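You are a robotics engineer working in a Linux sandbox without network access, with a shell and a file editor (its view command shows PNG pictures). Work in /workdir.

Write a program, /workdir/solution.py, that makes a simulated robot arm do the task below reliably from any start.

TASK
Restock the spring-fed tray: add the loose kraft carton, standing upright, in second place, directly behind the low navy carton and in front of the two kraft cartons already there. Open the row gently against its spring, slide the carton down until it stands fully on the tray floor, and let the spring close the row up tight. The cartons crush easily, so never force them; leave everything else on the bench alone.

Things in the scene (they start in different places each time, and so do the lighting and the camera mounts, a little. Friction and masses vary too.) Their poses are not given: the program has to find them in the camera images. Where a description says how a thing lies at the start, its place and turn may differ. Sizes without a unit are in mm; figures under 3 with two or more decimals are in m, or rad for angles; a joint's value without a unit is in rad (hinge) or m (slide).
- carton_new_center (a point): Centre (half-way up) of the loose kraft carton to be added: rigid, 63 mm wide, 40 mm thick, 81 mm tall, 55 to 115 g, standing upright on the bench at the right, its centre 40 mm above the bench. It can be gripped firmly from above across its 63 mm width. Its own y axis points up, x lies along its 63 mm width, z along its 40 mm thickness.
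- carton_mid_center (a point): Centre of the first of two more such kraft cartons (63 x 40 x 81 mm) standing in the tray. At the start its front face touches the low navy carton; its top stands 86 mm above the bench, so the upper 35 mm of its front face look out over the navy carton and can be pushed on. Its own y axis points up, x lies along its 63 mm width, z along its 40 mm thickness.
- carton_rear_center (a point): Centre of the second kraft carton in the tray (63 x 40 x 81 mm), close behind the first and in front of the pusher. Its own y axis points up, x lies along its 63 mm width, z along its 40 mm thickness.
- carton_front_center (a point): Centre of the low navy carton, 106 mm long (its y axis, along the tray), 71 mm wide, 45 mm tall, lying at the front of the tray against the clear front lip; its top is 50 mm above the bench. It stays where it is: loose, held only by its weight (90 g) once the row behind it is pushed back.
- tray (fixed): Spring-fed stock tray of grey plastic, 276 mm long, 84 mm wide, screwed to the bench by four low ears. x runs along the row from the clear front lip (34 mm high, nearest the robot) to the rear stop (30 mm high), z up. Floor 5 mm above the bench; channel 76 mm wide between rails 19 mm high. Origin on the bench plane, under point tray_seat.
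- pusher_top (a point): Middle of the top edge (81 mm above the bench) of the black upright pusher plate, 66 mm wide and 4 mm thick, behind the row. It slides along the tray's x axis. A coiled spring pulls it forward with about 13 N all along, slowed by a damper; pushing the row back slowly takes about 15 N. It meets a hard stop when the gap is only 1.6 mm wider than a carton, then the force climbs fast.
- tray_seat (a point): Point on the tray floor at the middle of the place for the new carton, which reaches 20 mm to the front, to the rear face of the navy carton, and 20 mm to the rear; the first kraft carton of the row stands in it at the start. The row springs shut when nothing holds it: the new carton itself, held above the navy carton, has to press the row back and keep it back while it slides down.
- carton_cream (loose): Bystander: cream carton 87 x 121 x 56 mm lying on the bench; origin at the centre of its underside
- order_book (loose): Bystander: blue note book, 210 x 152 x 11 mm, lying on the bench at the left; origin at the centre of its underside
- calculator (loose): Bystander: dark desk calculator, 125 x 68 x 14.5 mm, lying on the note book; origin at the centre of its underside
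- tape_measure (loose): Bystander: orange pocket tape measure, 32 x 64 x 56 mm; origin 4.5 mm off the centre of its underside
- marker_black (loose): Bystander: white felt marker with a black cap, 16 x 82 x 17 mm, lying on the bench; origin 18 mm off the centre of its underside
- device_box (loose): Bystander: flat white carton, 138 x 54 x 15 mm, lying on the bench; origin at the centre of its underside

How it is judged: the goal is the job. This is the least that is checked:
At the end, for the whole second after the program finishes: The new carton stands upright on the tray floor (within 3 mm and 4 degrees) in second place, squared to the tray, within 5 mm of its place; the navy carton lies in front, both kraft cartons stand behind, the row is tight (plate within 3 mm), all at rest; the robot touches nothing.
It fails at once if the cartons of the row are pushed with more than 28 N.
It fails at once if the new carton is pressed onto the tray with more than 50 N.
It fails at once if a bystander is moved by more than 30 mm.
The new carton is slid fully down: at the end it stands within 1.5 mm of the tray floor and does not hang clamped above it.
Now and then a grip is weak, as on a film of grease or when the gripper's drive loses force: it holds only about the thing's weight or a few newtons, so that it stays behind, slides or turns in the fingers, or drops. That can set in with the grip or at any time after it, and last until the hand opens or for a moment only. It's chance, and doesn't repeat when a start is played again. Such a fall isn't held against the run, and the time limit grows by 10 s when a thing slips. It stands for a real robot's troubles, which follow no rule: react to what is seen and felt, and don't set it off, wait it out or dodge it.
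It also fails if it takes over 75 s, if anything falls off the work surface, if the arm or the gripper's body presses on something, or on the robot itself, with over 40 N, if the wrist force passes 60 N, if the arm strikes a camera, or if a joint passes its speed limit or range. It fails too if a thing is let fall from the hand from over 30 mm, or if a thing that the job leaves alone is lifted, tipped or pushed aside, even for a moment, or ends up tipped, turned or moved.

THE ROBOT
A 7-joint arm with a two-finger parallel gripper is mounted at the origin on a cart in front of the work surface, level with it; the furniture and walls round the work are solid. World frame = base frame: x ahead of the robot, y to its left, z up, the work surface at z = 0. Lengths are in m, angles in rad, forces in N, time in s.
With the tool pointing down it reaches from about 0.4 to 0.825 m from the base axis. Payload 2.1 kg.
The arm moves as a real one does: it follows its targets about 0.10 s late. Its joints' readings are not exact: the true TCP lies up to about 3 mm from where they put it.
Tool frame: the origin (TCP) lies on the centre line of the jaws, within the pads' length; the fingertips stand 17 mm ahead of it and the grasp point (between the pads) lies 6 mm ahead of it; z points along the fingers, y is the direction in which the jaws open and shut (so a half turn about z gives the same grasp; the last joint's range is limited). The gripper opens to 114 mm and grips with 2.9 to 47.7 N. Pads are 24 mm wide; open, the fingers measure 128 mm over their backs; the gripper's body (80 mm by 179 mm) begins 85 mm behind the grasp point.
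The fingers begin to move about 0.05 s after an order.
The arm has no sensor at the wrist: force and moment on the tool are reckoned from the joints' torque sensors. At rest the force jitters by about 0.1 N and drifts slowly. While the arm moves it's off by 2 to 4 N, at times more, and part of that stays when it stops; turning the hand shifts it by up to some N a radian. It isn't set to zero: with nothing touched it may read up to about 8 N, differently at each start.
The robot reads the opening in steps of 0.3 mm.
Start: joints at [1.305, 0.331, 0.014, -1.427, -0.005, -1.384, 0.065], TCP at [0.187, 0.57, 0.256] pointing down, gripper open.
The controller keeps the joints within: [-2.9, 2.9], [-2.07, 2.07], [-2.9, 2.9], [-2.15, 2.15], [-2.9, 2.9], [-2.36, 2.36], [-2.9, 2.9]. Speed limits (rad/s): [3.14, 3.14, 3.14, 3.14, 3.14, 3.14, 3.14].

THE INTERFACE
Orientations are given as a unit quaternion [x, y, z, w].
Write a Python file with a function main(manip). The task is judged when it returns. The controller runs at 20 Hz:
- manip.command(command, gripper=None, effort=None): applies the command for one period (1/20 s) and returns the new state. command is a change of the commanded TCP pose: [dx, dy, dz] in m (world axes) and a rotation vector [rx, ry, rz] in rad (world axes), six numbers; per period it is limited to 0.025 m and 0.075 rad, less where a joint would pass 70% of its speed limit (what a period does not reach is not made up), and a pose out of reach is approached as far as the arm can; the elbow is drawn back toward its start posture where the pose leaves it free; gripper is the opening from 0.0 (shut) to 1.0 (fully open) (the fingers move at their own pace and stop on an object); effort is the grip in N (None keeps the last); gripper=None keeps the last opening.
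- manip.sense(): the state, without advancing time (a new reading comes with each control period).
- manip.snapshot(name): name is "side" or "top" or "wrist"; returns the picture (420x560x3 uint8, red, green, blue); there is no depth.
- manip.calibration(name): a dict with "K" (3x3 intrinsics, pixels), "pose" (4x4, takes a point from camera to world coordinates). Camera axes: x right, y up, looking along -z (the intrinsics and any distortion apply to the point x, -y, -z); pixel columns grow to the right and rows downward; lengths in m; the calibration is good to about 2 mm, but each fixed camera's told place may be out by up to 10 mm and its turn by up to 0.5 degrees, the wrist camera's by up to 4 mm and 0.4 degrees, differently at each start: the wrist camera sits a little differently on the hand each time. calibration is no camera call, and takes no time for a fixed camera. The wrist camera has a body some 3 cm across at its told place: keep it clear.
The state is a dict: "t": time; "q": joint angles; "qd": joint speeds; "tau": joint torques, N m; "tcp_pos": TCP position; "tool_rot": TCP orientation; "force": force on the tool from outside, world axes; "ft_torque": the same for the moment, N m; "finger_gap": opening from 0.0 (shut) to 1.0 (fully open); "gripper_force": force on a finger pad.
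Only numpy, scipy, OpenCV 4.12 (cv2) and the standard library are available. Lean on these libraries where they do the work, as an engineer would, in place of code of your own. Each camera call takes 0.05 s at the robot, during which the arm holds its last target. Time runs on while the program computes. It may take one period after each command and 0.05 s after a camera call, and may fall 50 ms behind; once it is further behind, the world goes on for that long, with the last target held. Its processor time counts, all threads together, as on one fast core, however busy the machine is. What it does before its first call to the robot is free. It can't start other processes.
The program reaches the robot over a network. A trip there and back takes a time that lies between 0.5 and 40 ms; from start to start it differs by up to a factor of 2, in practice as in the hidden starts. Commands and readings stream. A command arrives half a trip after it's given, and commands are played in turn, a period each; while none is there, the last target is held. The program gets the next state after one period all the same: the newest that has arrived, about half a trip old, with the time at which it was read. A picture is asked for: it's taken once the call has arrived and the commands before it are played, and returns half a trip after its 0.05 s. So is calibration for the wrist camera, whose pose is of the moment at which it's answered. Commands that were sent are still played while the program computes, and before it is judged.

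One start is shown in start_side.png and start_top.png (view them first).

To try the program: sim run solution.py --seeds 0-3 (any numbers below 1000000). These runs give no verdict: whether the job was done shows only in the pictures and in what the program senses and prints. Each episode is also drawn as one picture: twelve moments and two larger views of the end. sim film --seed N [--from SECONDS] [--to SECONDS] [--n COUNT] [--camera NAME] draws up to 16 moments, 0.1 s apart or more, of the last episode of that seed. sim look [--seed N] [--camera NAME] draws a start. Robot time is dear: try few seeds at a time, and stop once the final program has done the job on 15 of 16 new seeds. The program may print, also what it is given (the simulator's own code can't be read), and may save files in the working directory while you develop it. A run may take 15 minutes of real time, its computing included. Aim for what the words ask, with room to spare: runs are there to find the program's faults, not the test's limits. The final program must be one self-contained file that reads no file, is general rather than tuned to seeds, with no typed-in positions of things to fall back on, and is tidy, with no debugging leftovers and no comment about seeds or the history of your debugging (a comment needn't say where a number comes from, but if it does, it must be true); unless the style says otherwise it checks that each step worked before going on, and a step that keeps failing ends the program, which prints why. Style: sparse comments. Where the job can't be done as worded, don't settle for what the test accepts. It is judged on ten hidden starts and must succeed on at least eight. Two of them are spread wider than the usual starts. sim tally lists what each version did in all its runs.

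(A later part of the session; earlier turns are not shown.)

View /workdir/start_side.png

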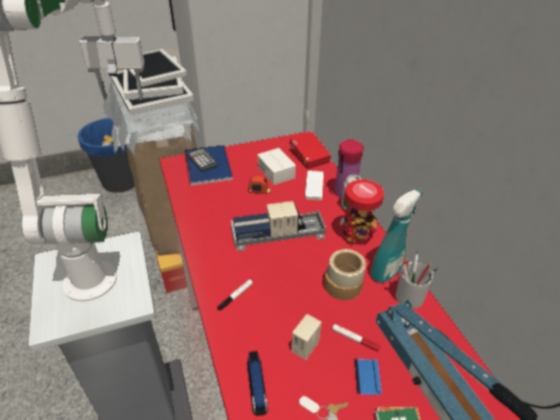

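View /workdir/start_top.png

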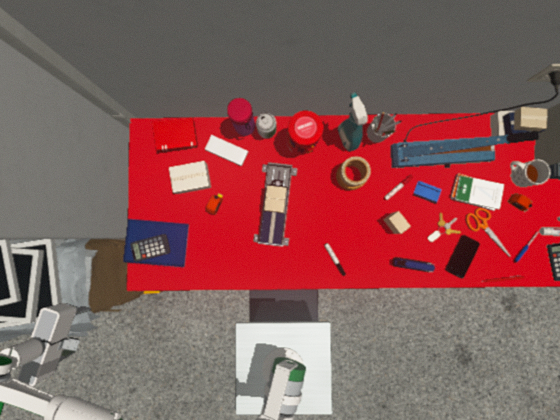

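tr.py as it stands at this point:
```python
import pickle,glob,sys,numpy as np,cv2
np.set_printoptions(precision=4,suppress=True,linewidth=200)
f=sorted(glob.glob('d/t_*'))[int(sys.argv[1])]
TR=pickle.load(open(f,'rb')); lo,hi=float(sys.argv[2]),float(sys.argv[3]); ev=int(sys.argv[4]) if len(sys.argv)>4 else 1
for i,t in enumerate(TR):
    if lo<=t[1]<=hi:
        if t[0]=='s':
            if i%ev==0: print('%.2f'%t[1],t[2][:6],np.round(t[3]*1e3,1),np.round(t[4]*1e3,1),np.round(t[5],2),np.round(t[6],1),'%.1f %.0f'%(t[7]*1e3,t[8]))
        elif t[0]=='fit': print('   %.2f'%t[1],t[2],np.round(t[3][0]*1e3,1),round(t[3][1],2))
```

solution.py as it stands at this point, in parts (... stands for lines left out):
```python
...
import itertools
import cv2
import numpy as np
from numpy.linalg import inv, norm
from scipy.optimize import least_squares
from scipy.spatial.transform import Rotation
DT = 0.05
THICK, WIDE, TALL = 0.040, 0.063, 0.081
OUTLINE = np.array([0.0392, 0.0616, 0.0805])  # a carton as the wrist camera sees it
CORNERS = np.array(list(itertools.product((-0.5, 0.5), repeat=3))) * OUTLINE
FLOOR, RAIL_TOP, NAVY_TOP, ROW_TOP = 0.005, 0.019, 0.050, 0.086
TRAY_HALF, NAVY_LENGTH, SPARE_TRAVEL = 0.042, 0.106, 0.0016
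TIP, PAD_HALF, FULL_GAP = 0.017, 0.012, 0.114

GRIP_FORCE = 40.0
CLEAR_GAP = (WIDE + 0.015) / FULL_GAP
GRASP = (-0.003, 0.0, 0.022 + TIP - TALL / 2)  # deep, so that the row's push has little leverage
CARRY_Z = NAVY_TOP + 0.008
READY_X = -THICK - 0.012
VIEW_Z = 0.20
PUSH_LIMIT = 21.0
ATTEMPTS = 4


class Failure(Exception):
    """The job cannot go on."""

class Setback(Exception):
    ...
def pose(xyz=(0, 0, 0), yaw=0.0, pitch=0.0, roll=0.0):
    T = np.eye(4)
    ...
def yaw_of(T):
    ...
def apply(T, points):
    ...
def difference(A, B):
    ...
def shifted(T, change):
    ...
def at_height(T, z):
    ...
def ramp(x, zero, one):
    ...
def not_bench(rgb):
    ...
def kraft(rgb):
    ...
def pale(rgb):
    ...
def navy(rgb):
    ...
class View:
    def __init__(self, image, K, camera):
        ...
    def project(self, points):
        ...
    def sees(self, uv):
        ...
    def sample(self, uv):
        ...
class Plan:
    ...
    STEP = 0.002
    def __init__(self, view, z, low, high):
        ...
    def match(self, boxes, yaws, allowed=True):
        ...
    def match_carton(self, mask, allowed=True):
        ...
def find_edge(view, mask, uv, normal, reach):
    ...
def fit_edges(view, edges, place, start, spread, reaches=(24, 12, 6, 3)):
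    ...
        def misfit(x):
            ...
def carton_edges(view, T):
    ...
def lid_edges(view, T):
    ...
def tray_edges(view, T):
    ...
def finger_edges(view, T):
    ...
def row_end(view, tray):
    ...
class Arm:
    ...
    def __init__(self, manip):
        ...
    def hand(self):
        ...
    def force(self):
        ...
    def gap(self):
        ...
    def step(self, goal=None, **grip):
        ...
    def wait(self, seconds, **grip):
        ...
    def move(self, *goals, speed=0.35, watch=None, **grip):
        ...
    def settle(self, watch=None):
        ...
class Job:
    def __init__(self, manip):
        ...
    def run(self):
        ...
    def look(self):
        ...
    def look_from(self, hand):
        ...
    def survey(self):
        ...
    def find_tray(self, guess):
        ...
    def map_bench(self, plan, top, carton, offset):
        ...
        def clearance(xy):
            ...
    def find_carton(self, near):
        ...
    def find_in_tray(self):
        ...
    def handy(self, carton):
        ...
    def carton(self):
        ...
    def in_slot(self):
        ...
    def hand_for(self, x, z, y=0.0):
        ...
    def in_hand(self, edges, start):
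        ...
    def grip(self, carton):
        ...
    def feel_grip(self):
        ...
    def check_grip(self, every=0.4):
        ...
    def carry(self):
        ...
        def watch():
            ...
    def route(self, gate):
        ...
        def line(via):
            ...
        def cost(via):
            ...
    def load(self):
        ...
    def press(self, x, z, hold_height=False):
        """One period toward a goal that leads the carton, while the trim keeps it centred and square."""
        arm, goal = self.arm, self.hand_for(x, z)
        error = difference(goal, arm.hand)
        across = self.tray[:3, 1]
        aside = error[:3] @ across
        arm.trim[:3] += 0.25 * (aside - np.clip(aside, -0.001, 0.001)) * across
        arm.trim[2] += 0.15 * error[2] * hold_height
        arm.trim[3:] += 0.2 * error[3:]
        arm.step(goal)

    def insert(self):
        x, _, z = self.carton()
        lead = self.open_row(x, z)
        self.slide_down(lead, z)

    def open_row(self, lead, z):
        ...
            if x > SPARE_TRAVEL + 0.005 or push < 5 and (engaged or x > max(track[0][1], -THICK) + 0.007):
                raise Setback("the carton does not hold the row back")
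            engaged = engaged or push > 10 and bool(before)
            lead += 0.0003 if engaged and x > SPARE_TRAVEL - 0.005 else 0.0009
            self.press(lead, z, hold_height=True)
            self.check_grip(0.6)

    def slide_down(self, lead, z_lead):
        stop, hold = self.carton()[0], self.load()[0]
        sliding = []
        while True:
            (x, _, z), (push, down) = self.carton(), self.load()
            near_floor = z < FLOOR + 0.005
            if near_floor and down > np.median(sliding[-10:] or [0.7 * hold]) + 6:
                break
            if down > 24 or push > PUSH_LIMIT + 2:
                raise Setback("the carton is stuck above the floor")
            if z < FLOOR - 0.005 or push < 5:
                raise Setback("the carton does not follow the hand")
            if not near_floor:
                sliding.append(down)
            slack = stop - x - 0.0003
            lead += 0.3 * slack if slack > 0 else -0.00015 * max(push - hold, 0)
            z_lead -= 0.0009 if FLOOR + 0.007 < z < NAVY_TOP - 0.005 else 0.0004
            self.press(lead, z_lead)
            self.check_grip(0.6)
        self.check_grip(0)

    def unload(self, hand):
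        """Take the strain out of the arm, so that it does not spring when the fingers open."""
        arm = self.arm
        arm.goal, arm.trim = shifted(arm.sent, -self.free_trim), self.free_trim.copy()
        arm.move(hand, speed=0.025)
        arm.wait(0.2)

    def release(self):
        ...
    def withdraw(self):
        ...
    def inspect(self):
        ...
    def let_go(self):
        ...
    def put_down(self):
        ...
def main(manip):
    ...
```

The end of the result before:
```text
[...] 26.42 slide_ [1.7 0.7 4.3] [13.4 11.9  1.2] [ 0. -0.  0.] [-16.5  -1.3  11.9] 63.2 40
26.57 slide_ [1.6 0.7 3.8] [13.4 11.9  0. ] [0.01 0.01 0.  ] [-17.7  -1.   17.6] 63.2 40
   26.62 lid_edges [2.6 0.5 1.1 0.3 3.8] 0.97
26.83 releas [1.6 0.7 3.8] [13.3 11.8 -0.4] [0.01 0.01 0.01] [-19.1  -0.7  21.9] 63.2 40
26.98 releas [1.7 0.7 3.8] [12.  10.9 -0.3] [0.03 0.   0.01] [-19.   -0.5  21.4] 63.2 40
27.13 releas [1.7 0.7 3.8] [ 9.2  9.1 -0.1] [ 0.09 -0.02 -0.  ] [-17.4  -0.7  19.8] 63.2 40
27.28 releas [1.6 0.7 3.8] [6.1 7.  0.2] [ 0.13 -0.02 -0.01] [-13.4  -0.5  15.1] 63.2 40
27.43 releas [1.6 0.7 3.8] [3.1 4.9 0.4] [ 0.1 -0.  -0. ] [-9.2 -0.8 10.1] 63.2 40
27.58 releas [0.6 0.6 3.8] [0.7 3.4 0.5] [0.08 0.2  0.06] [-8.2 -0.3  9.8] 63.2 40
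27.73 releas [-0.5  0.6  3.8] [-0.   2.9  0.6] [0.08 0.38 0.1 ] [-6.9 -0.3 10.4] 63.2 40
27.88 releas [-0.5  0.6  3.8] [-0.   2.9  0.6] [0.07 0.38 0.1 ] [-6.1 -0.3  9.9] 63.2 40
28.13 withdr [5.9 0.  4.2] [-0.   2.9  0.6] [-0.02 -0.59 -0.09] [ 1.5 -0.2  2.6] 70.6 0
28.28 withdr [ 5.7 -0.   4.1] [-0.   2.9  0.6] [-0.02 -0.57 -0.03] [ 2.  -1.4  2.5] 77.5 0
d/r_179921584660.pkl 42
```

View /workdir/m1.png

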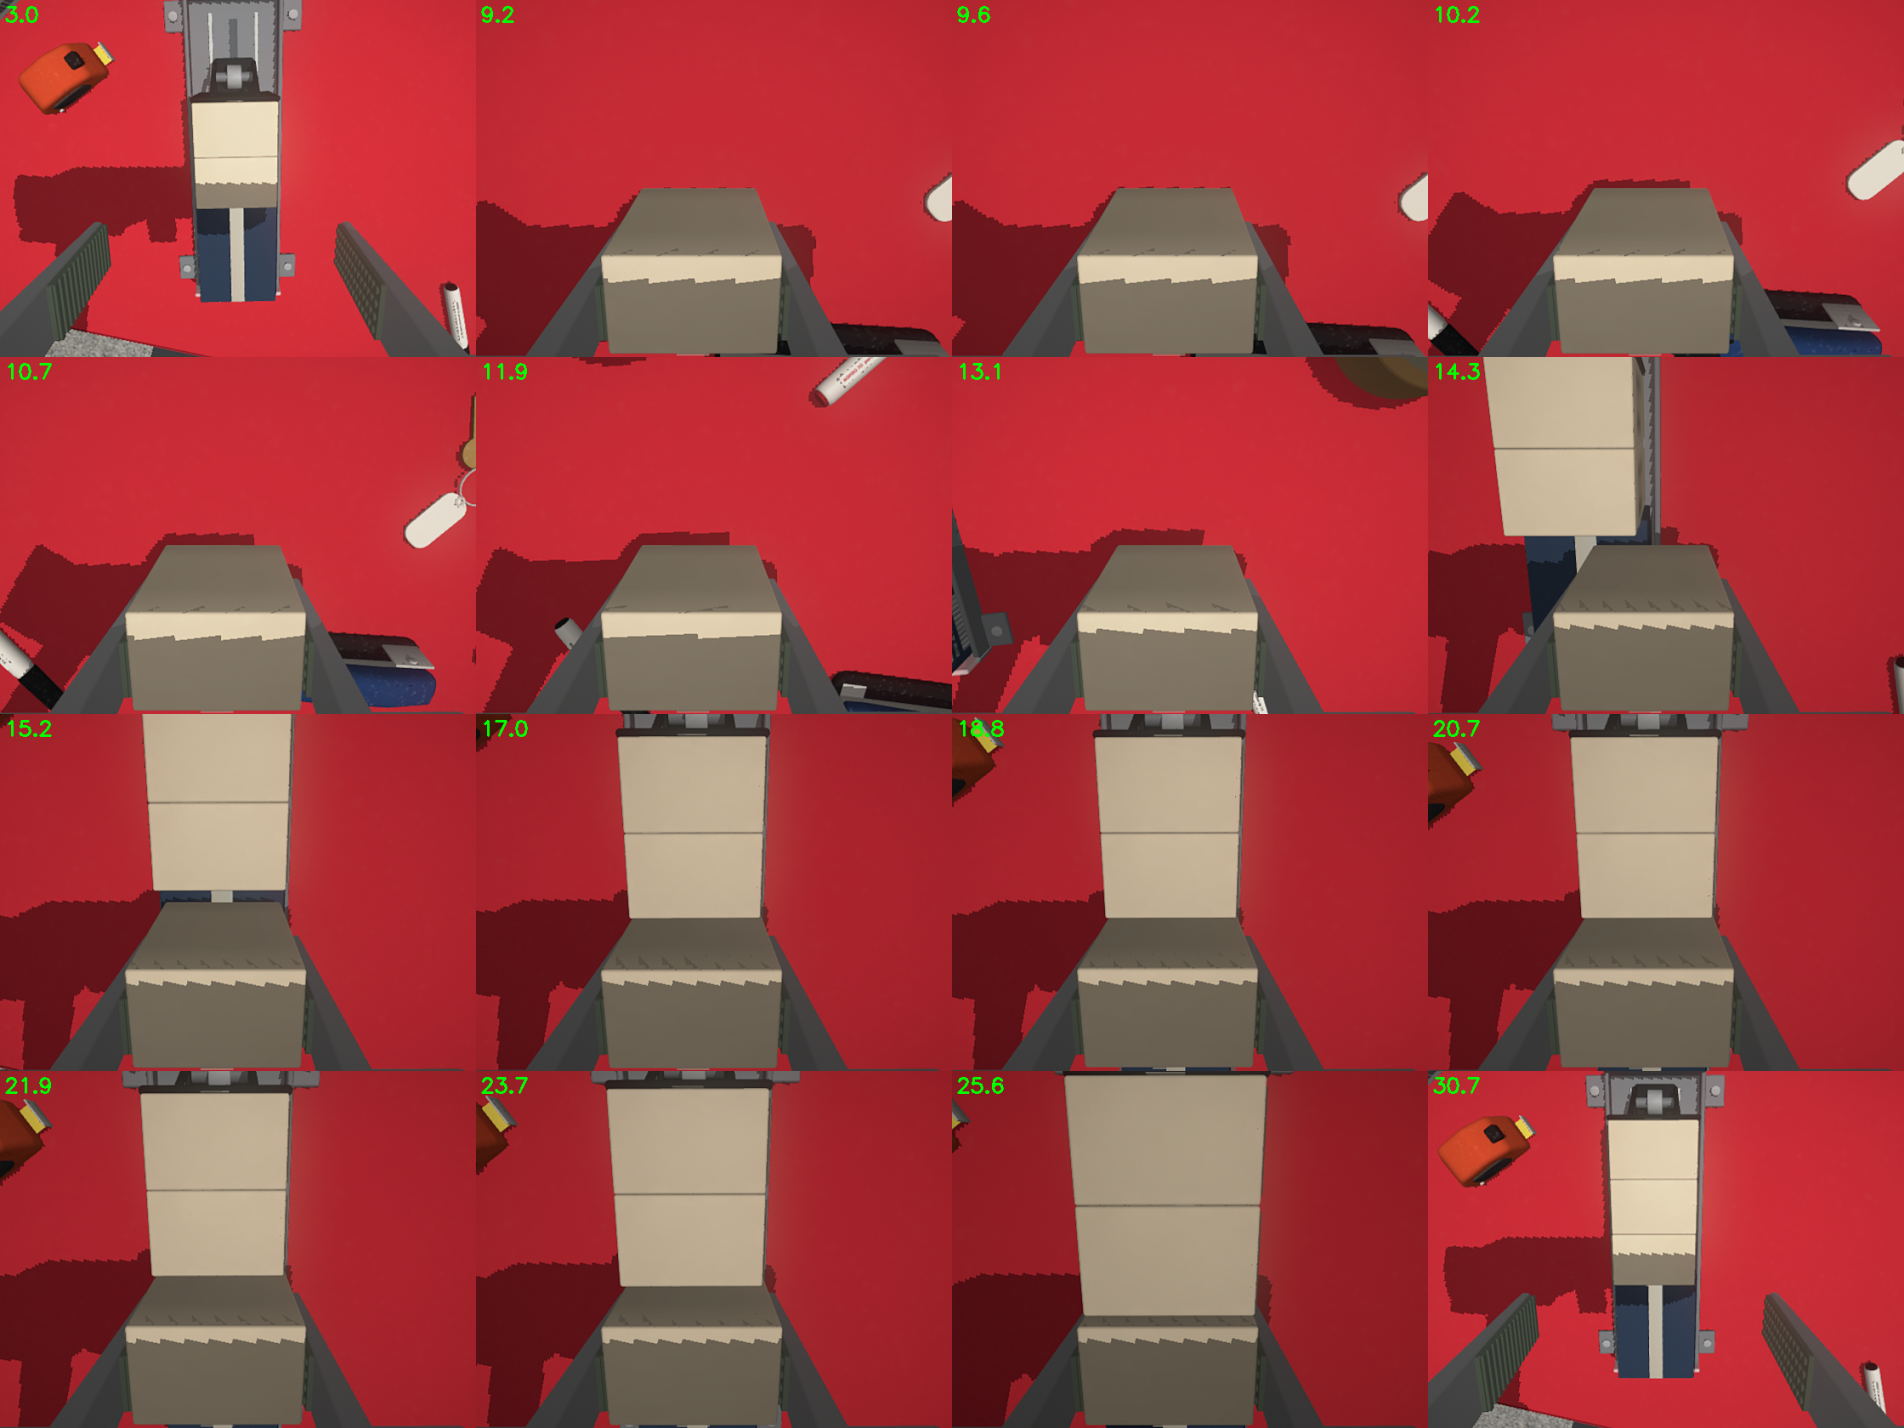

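```bash
cd /workdir; python3 - <<'E'
s=open('solution.py').read()
def rep(a,b):
    global s
    assert s.count(a)==1,a
    s=s.replace(a,b)
rep("arm.trim[2] += 0.15 * error[2] * hold_height","""if hold_height:
            arm.trim[2] += 0.15 * error[2] + 0.0001 * max(self.load()[1] - 3, 0)""")
rep("""        lead = self.open_row(x, z)
        self.slide_down(lead, z)
""","""        self.slide_down(self.open_row(x, z), z)
""")
rep("""        stop, hold = self.carton()[0], self.load()[0]
        sliding = []
        while True:
""","""        stop, sliding = self.carton()[0], []
        for _ in range(6):
            lead -= 0.0007
            self.press(lead, z_lead)
        while True:
""")
rep("[0.7 * hold]) + 6","[0.7 * HOLD_FORCE]) + 5")
rep("-0.00015 * max(push - hold, 0)","-0.0002 * max(push - HOLD_FORCE, 0)")
rep("PUSH_LIMIT = 21.0","HOLD_FORCE, PUSH_LIMIT = 14.5, 21.0")
rep("""        arm.move(hand, speed=0.025)
        arm.wait(0.2)
""","""        arm.move(hand, speed=0.03)
        for _ in range(10):
            strain = arm.force - self.free_force
            arm.step(pose(0.0001 * np.clip(strain - np.clip(strain, -2, 2), -6, 6) * (2, 2, 0.5)) @ arm.goal)
""")
open('solution.py','w').write(s)
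E
cat > sm.py <<'E'
import pickle,glob,sys,numpy as np
np.set_printoptions(precision=1,suppress=True,linewidth=200)
for f in sorted(glob.glob('d/t_*'))[-int(sys.argv[1]):]:
    TR=pickle.load(open(f,'rb')); S=[t for t in TR if t[0]=='s']
    o=f[-9:-4]
    for ph in ('open_row','slide_down','release'):
        P=[t for t in S if t[2]==ph]
        if not P: continue
        F=np.array([t[6] for t in P]); X=np.array([t[3] for t in P])*1e3
        o+=' | %s Fx<%.1f Fz<%.1f |F|<%.1f end%s'%(ph[:4],-F[:,0].min(),F[:,2].max(),np.linalg.norm(F,axis=1).max(),X[-1])
        if ph=='slide_down': o+=' xmin(z>45) %.1f y %.1f..%.1f'%(min(X[X[:,2]>45,0],default=9),X[:,1].min(),X[:,1].max())
    P=[t for t in S if t[2]=='withdraw']
    if P: o+=' spring %s'%(P[-1][3]*1e3)
    q=[t[3][1] for t in TR if t[0]=='fit' and t[2]=='lid_edges']
    print(o,'lidq %.2f'%min(q,default=0))
E
cat solution.py dbg.py rec.py > run1.py; sim run run1.py --seeds 2-7; python3 sm.py 6
```

```text
seed 2: ran (31.5 s, 0.28 s of it while the program computed)
  peaks (forces smoothed over 0.04 s; joint_speed as a share of its limit): {'wrist_N': 26.38, 'joint_speed': 0.42}
  printed:
    2.9 finger_edges [-0.0035 -0.0007  0.0011] 0.98
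    2.9 tray_edges [ 0.4663  0.1087 -0.0024 -0.2384] 0.96
    row_end 0.0615
    4.9 carton_edges [ 0.4804 -0.2693  0.0408  0.3729] 1.0
    8.5 carton_edges [ 0.0025  0.0006  0.0002 -0.0003 -0.002 ] 0.96
    30.2 lid_edges [ 0.0008  0.0006  0.0457 -0.0032] 0.99
    row_end 0.1005
    the carton is seated and the row is closed
    /workdir/d/r_179921596374.pkl
    [(2.9, 'find_carton'), (4.9, 'grip'), (8.5, 'carry'), (14.7, 'open_row'), (19.9, 'slide_down'), (26.0, 'release'), (27.5, 'withdraw'), (29.2, 'inspect')]
seed 3: ran (43.39 s, 0.25 s of it while the program computed)
  peaks (forces smoothed over 0.04 s; joint_speed as a share of its limit): {'wrist_N': 23.85, 'joint_speed': 0.36}
  printed:
    3.3 finger_edges [-0.0008  0.      0.0036] 0.71
    3.3 tray_edges [ 0.4516 -0.0854  0.      0.0578] 0.91
    row_end 0.06
    5.3 carton_edges [ 0.5143 -0.2515  0.0422 -1.2279] 0.98
    9.4 carton_edges [ 0.0021 -0.     -0.0008  0.002   0.0009] 0.99
    10.8 s: the grip is weak
    17.2 carton_edges [ 0.5153 -0.2504  0.0416 -1.2283] 0.97
    21.1 carton_edges [ 0.0028 -0.0001  0.0007  0.0016 -0.0009] 0.98
    42.1 lid_edges [0.0014 0.001  0.048  0.0014] 0.81
    row_end 0.1
    the carton is seated and the row is closed
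    /workdir/d/r_179921596752.pkl
    [(3.3, 'find_carton'), (5.3, 'grip'), (9.4, 'carry'), (10.8, 'let_go'), (10.8, 'put_down'), (14.6, 'withdraw'), (16.3, 'find_carton'), (17.2, 'grip'), (21.1, 'carry'), (26.1, 'open_row'), (31.6, 'slide_down'), (37.9, 'release'), (39.4, 'withdraw'), (41.1, 'inspect')]
seed 4: ran (31.01 s, 0.3 s of it while the program computed)
  peaks (forces smoothed over 0.04 s; joint_speed as a share of its limit): {'wrist_N': 25.9, 'joint_speed': 0.21}
  printed:
    3.0 finger_edges [ 0.0002 -0.0003 -0.001 ] 0.94
    3.0 tray_edges [ 0.499   0.0442 -0.0028 -0.2387] 0.97
    row_end 0.061
    4.8 carton_edges [ 0.5674 -0.1775  0.041  -1.1602] 1.0
    8.9 carton_edges [ 0.0021  0.0004 -0.0013  0.0008  0.0002] 0.87
    29.7 lid_edges [ 0.0008  0.0012  0.0455 -0.0011] 1.0
    row_end 0.1
    the carton is seated and the row is closed
    /workdir/d/r_179921595331.pkl
    [(3.0, 'find_carton'), (4.8, 'grip'), (8.9, 'carry'), (13.9, 'open_row'), (19.3, 'slide_down'), (25.5, 'release'), (27.0, 'withdraw'), (28.7, 'inspect')]
seed 5: ran (62.48 s, 0.34 s of it while the program computed)
  peaks (forces smoothed over 0.04 s; joint_speed as a share of its limit): {'wrist_N': 34.5, 'joint_speed': 0.4}
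  printed:
    2.8 finger_edges [ 0.0022 -0.0011  0.0002] 0.77
    2.8 tray_edges [ 0.4941  0.1632 -0.0017 -0.1234] 0.97
    row_end 0.061
    5.4 carton_edges [ 0.443  -0.404   0.0411  0.6519] 1.0
    9.0 carton_edges [ 0.0028  0.0005 -0.      0.0009 -0.0016] 0.97
    32.2 lid_edges [ 0.0041 -0.0001  0.0565 -0.0069] 0.9
    row_end 0.1
    32.2 s: the carton does not stand square in its place
    row_end 0.1
    34.3 lid_edges [ 0.0042 -0.      0.0569 -0.0048] 0.9
    34.3 lid_edges [ 0.0042 -0.      0.0569 -0.005 ] 0.9
    34.3 lid_edges [ 0.0043 -0.      0.057  -0.0047] 0.9
    34.3 lid_edges [ 0.004   0.0001  0.0563 -0.0059] 0.9
    39.7 s: the carton is stuck above the floor
    row_end 0.1
    43.7 lid_edges [ 0.0032  0.0001  0.0539 -0.0089] 0.89
    43.7 lid_edges [ 0.0032  0.0001  0.054  -0.0092] 0.89
    43.7 lid_edges [ 0.0034  0.0001  0.0545 -0.01  ] 0.9
    43.7 lid_edges [ 0.0032  0.0001  0.054  -0.0094] 0.9
    49.0 s: the carton is stuck above the floor
    row_end 0.1
    52.9 lid_edges [ 0.0036 -0.0001  0.0554 -0.003 ] 0.9
    52.9 lid_edges [ 0.0036 -0.0001  0.0553 -0.003 ] 0.9
    52.9 lid_edges [ 0.0037 -0.0001  0.0556 -0.0021] 0.9
    52.9 lid_edges [ 0.0035  0.      0.0552 -0.0055] 0.9
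    58.2 s: the carton is stuck above the floor
    stopped: the carton was not seated in 4 attempts
    /workdir/d/r_179921599344.pkl
    [(2.8, 'find_carton'), (5.4, 'grip'), (9.0, 'carry'), (16.5, 'open_row'), (21.7, 'slide_down'), (28.1, 'release'), (29.5, 'withdraw'), (31.2, 'inspect'), (32.2, 'let_go'), (32.2, 'withdraw'), (33.3, 'find_carton'), (34.3, 'grip'), (38.1, 'open_row'), (39.0, 'slide_down'), (39.7, 'let_go'), (39.7, 'put_down'), (41.0, 'withdraw'), (42.7, 'find_carton'), (43.7, 'grip'), (47.2, 'open_row'), (48.2, 'slide_down'), (49.0, 'let_go'), (49.0, 'put_down'), (50.3, 'withdraw'), (51.9, 'find_carton'), (52.9, 'grip'), (56.4, 'open_row'), (57.4, 'slide_down'), (58.2, 'let_go'), (58.2, 'put_down'), (59.5, 'withdraw')]
seed 6: ran (31.36 s, 0.34 s of it while the program computed)
  peaks (forces smoothed over 0.04 s; joint_speed as a share of its limit): {'wrist_N': 22.72, 'joint_speed': 0.23}
  printed:
    3.2 finger_edges [-0.0007 -0.0014  0.0051] 0.94
    3.2 tray_edges [ 0.5    -0.0032 -0.0043 -0.0634] 0.95
    row_end 0.061
    5.1 carton_edges [ 0.4895 -0.3549  0.0405 -0.2355] 1.0
    9.0 carton_edges [ 0.0025  0.0005  0.0011 -0.0001 -0.0009] 0.97
    30.1 lid_edges [0.0011 0.0009 0.0452 0.0013] 0.93
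    row_end 0.1005
    the carton is seated and the row is closed
    /workdir/d/r_179921600202.pkl
    [(3.2, 'find_carton'), (5.1, 'grip'), (9.0, 'carry'), (14.2, 'open_row'), (19.7, 'slide_down'), (25.9, 'release'), (27.4, 'withdraw'), (29.1, 'inspect')]
seed 7: ran (31.29 s, 0.36 s of it while the program computed)
  peaks (forces smoothed over 0.04 s; joint_speed as a share of its limit): {'wrist_N': 20.5, 'joint_speed': 0.53}
  printed:
    3.1 finger_edges [-0.0007  0.0007  0.0031] 0.94
    3.1 tray_edges [ 0.4975  0.0551 -0.0033 -0.1511] 0.95
    row_end 0.0615
    5.0 carton_edges [ 0.5406 -0.2269  0.0399  0.9036] 0.97
    8.9 carton_edges [ 0.0034  0.0008 -0.0003  0.0002  0.0045] 1.0
    30.0 lid_edges [ 0.0009 -0.0015  0.0453 -0.0059] 0.83
    row_end 0.1005
    the carton is seated and the row is closed
    /workdir/d/r_179921601938.pkl
    [(3.1, 'find_carton'), (5.0, 'grip'), (8.9, 'carry'), (14.3, 'open_row'), (19.8, 'slide_down'), (25.9, 'release'), (27.3, 'withdraw'), (29.0, 'inspect')]
seed 2 drawn, picture: /workdir/pics/film_11_2.png
seed 3 drawn, picture: /workdir/pics/film_11_3.png
seed 4 drawn, picture: /workdir/pics/film_11_4.png
seed 5 drawn, picture: /workdir/pics/film_11_5.png
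seed 6 drawn, picture: /workdir/pics/film_11_6.png
seed 7 drawn, picture: /workdir/pics/film_11_7.png
6 run
95331 | open Fx<19.9 Fz<5.6 |F|<20.6 end[ 2.7 -1.2 58. ] | slid Fx<20.3 Fz<16.6 |F|<26.2 end[2.3 0.8 4.7] xmin(z>45) 2.2 y -1.3..2.0 | rele Fx<20.9 Fz<19.3 |F|<28.4 end[0.6 0.9 5. ] spring [-2.9 -1.5  5.3] lidq 0.80
96374 | open Fx<20.1 Fz<6.5 |F|<20.2 end[ 2.4 -1.1 58.2] | slid Fx<20.8 Fz<17.1 |F|<25.4 end[2.  0.8 5. ] xmin(z>45) 1.9 y -1.1..1.4 | rele Fx<19.7 Fz<19.6 |F|<27.9 end[0.2 1.1 5.2] spring [-2.  -1.4  5.7] lidq 0.88
96752 | open Fx<18.5 Fz<5.2 |F|<18.7 end[ 2.8 -0.3 57.5] | slid Fx<19.1 Fz<18.1 |F|<23.9 end[2.4 1.  4.9] xmin(z>45) 2.4 y -3.0..1.0 | rele Fx<16.8 Fz<20.8 |F|<26.7 end[0.6 0.7 5.1] spring [0.9 0.8 6.7] lidq 0.70
99344 | open Fx<18.7 Fz<7.8 |F|<18.8 end[-0.7  0.5 14.9] | slid Fx<18.4 Fz<26.0 |F|<30.6 end[-0.3  0.5 14.7] xmin(z>45) 1.8 y -1.1..2.0 | rele Fx<18.4 Fz<18.0 |F|<25.7 end[-0.1  1.   5.1] spring [-0.1 -1.6 15.4] lidq 0.89
00202 | open Fx<17.0 Fz<6.1 |F|<17.2 end[ 3.  -1.2 58.1] | slid Fx<17.0 Fz<16.0 |F|<22.2 end[2.7 0.5 3.9] xmin(z>45) 2.6 y -1.2..0.5 | rele Fx<16.3 Fz<17.9 |F|<24.1 end[0.7 0.6 4. ] spring [3.3 0.  5.6] lidq 0.93
01938 | open Fx<18.0 Fz<5.2 |F|<18.3 end[ 3.3 -1.4 57.5] | slid Fx<18.8 Fz<13.6 |F|<20.5 end[ 3.  -0.8  4.9] xmin(z>45) 3.0 y -1.8..3.2 | rele Fx<16.4 Fz<16.4 |F|<23.0 end[ 1.  -0.7  5. ] spring [ 1.8 -2.2  5.8] lidq 0.82
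```

```bash
cd /workdir; cat > v6.py <<'E'
import pickle,glob,sys
from solution import *
fs=sorted(glob.glob('d/r_*'))[-6:]
A=[];B=[]
g=lambda m:cv2.cvtColor(np.uint8(m*255),cv2.COLOR_GRAY2BGR)
for f in fs:
    log,shots,cal=pickle.load(open(f,'rb'))
    sh=[s for s in shots if s[0]=='wrist']
    im=[s for s in sh if 32<s[2]['t']<33][0][1] if '99344' in f else sh[-1][1]
    v=View(im,np.eye(3),np.eye(4))
    A.append(cv2.resize(im[40:330,205:345,::-1],None,fx=2.2,fy=2.2));B.append(cv2.resize(g(kraft(v.rgb))[40:330,205:345],None,fx=2.2,fy=2.2))
    print(im[235,215:240:2].tolist())
cv2.imwrite('m1.png',np.vstack([np.hstack(A),np.hstack(B)]))
E
python3 v6.py; python3 tr.py -4 9 15 3
```

View /workdir/m1.png

```text
[[138, 32, 39], [137, 33, 39], [145, 27, 35], [70, 72, 80], [156, 144, 125], [156, 144, 126], [155, 144, 126], [154, 143, 126], [157, 146, 128], [124, 115, 101], [126, 116, 102], [127, 117, 103], [127, 117, 103]]
[[202, 44, 56], [203, 44, 56], [212, 31, 45], [123, 136, 136], [230, 214, 186], [235, 226, 202], [233, 224, 199], [233, 224, 199], [232, 223, 199], [232, 223, 198], [232, 223, 199], [232, 223, 198], [231, 222, 197]]
[[106, 26, 32], [107, 25, 31], [95, 63, 60], [116, 112, 97], [121, 114, 99], [121, 114, 100], [121, 114, 100], [120, 114, 100], [121, 114, 100], [121, 114, 100], [120, 113, 99], [120, 114, 100], [119, 112, 99]]
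[[236, 56, 68], [237, 55, 68], [181, 35, 45], [130, 135, 133], [136, 126, 108], [170, 157, 133], [171, 158, 135], [150, 139, 119], [141, 131, 112], [122, 111, 94], [244, 236, 209], [239, 231, 204], [239, 232, 204]]
[[127, 25, 34], [126, 23, 31], [122, 18, 25], [62, 67, 71], [113, 111, 101], [198, 189, 167], [194, 186, 164], [193, 185, 163], [194, 185, 163], [194, 186, 164], [194, 185, 162], [194, 186, 163], [193, 185, 163]]
[[96, 19, 25], [80, 5, 13], [102, 111, 112], [67, 75, 81], [101, 93, 81], [111, 104, 92], [111, 104, 93], [101, 95, 84], [91, 85, 75], [90, 84, 74], [89, 83, 73], [90, 84, 74], [91, 84, 74]]
   9.38 carton_edges [ 2.1 -0.  -0.8  2.   0.9] 0.99
   9.38 lid_edges [ 2.1 -0.  -0.9  1.9 -1.2] 0.99
9.60 carry [  53.3 -168.6    0.2] [  51.3 -166.5   -2.5] [  0.08  -0.09 -73.54] [-0.3  0.1 -1.2] 63.2 40
   9.60 lid_edges [ 2.1 -0.  -0.9  1.9 -2.3] 0.99
9.77 carry [  53.4 -168.6    0.5] [  51.3 -166.5   -0.9] [  0.08  -0.11 -73.55] [-0.   0.1 -1. ] 63.2 40
   9.82 lid_edges [ 2.1 -0.  -0.9  1.9 -2.7] 0.99
9.93 carry [  52.3 -168.2    3.1] [  51.3 -166.5    4.1] [  0.06   0.01 -73.55] [-0.2 -0.8 -0.2] 63.2 40
   10.03 lid_edges [ 2.1 -0.  -0.9  1.9 -2.2] 1.0
10.24 carry [  52.8 -168.4   20.1] [  51.3 -166.5   27.4] [  0.08  -0.11 -73.55] [ 0.6 -2.6 -3. ] 63.2 40
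   10.24 lid_edges [ 2.1 -0.  -0.9  2.1 -2.4] 1.0
10.40 carry [  53.6 -168.7   31.8] [  51.3 -166.5   37.4] [  0.1   -0.19 -73.54] [-0.2  0.4 -3.9] 63.2 40
   10.45 lid_edges [ 2.1 -0.  -0.9  3.1 -2.4] 0.99
10.56 carry [  52.1 -168.1   44.4] [  51.3 -166.5   46.7] [  0.04   0.11 -73.54] [ 0.4  0.3 -2. ] 63.2 40
   10.66 lid_edges [ 2.1 -0.  -0.8  2.8 -2. ] 0.94
10.93 put_do [  53.7 -168.8   57.9] [  51.4 -166.6   55.2] [  0.1   -0.17 -73.55] [ 0.1 -0.5 -0.6] 63.2 40
11.07 put_do [  53.6 -168.9   57.9] [  51.5 -167.    55.2] [  0.08  -0.14 -73.57] [ 0.5 -0.5 -1.3] 63.2 40
11.22 put_do [  53.6 -169.4   57.9] [  51.6 -167.4   55.2] [  0.05  -0.14 -73.64] [ 0.3 -0.7 -0.8] 63.2 40
11.38 put_do [  53.7 -169.6   58. ] [  51.6 -167.4   55.2] [  0.05  -0.16 -73.66] [ 0.1 -0.3 -1.5] 63.2 40
11.53 put_do [  53.9 -169.7   58.1] [  51.6 -167.4   54.1] [  0.05  -0.18 -73.66] [-0.3 -0.2 -2.1] 63.2 40
11.68 put_do [  55.1 -170.2   58. ] [  51.6 -167.4   50.7] [  0.09  -0.34 -73.66] [-1.  -0.5 -1.6] 63.2 40
11.82 put_do [  55.8 -170.6   55.1] [  51.6 -167.4   46.2] [  0.14  -0.57 -73.66] [-0.7 -1.3 -0.7] 63.2 40
11.97 put_do [  54.6 -170.    49.1] [  51.6 -167.4   41.7] [  0.1   -0.36 -73.66] [ 1.2 -0.9  0.3] 63.2 40
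12.12 put_do [  54.  -169.8   43.6] [  51.6 -167.4   37.2] [  0.07  -0.24 -73.66] [ 1.  -0.3 -0.4] 63.2 40
12.28 put_do [  53.8 -169.7   38.6] [  51.6 -167.4   32.7] [  0.05  -0.18 -73.66] [ 1.2 -1.   0.7] 63.2 40
12.43 put_do [  53.7 -169.6   33.9] [  51.6 -167.4   28.2] [  0.05  -0.16 -73.66] [-0.1 -2.3  1.3] 63.2 40
12.57 put_do [  53.6 -169.6   29.4] [  51.6 -167.4   23.7] [  0.05  -0.15 -73.66] [ 1.3  1.2 -0.2] 63.2 40
12.72 put_do [  53.6 -169.6   24.9] [  51.6 -167.4   19.2] [  0.05  -0.15 -73.66] [-0.5 -1.8  0.1] 63.2 40
12.88 put_do [  53.6 -169.6   20.4] [  51.6 -167.4   14.7] [  0.05  -0.15 -73.66] [-0.8 -0.   0.5] 63.2 40
13.03 put_do [  53.6 -169.6   15.9] [  51.6 -167.4   10.2] [  0.05  -0.15 -73.66] [0.2 0.  0.1] 63.2 40
13.18 put_do [  53.6 -169.6   11.4] [  51.6 -167.4    5.7] [  0.05  -0.15 -73.66] [ 0.2 -0.4  0.4] 63.2 40
13.32 put_do [  53.6 -169.6    6.9] [  51.6 -167.4    1.5] [  0.05  -0.15 -73.66] [-0.3  0.2 -0.2] 63.2 40
13.47 put_do [  53.5 -169.4    5.6] [  51.6 -167.4   -0.4] [ -0.08  -0.07 -73.6 ] [-0.1 -0.1 10.5] 63.2 40
13.62 put_do [  53.5 -169.4    5.6] [  51.7 -167.4    0.1] [ -0.07  -0.06 -73.62] [-0.4  0.8 11.7] 63.2 40
13.78 put_do [  53.5 -169.4    5.5] [  51.9 -167.4    2.3] [ -0.09  -0.05 -73.62] [-0.6  0.7 12.2] 63.2 40
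13.93 put_do [  53.5 -169.4    5.7] [  52.  -167.4    4.1] [ -0.09  -0.06 -73.61] [0.7 0.2 6.9] 63.2 40
14.07 put_do [  53.5 -169.4    5.7] [  52.  -167.4    4.3] [ -0.08  -0.06 -73.62] [0.5 0.3 5.5] 63.2 40
14.22 put_do [  53.6 -169.5    5.7] [  52.  -167.4    4.8] [ -0.06  -0.06 -73.63] [0.8 0.1 3.9] 63.2 40
14.38 put_do [  53.6 -169.5    5.9] [  52.  -167.4    4.9] [  0.01  -0.09 -73.67] [ 0.9 -0.  -0.2] 63.2 40
14.53 put_do [  53.6 -169.5    6.3] [  52.  -167.4    4.9] [  0.03  -0.13 -73.67] [ 0.3  0.4 -1. ] 63.2 40
14.62 withdr [  53.8 -169.5    6.8] [  52.  -167.4    4.9] [  0.03  -0.17 -73.66] [-0.9  0.1 -1.8] 63.2 40
14.78 withdr [  54.1 -169.7    7.6] [  52.  -167.4    4.9] [  0.04  -0.26 -73.65] [-1.5  0.7 -1.1] 75.2 0
14.93 withdr [  54.1 -169.7    7.8] [  52.  -167.4    4.9] [  0.04  -0.26 -73.64] [-1.4  0.3 -1.1] 77.8 0
```

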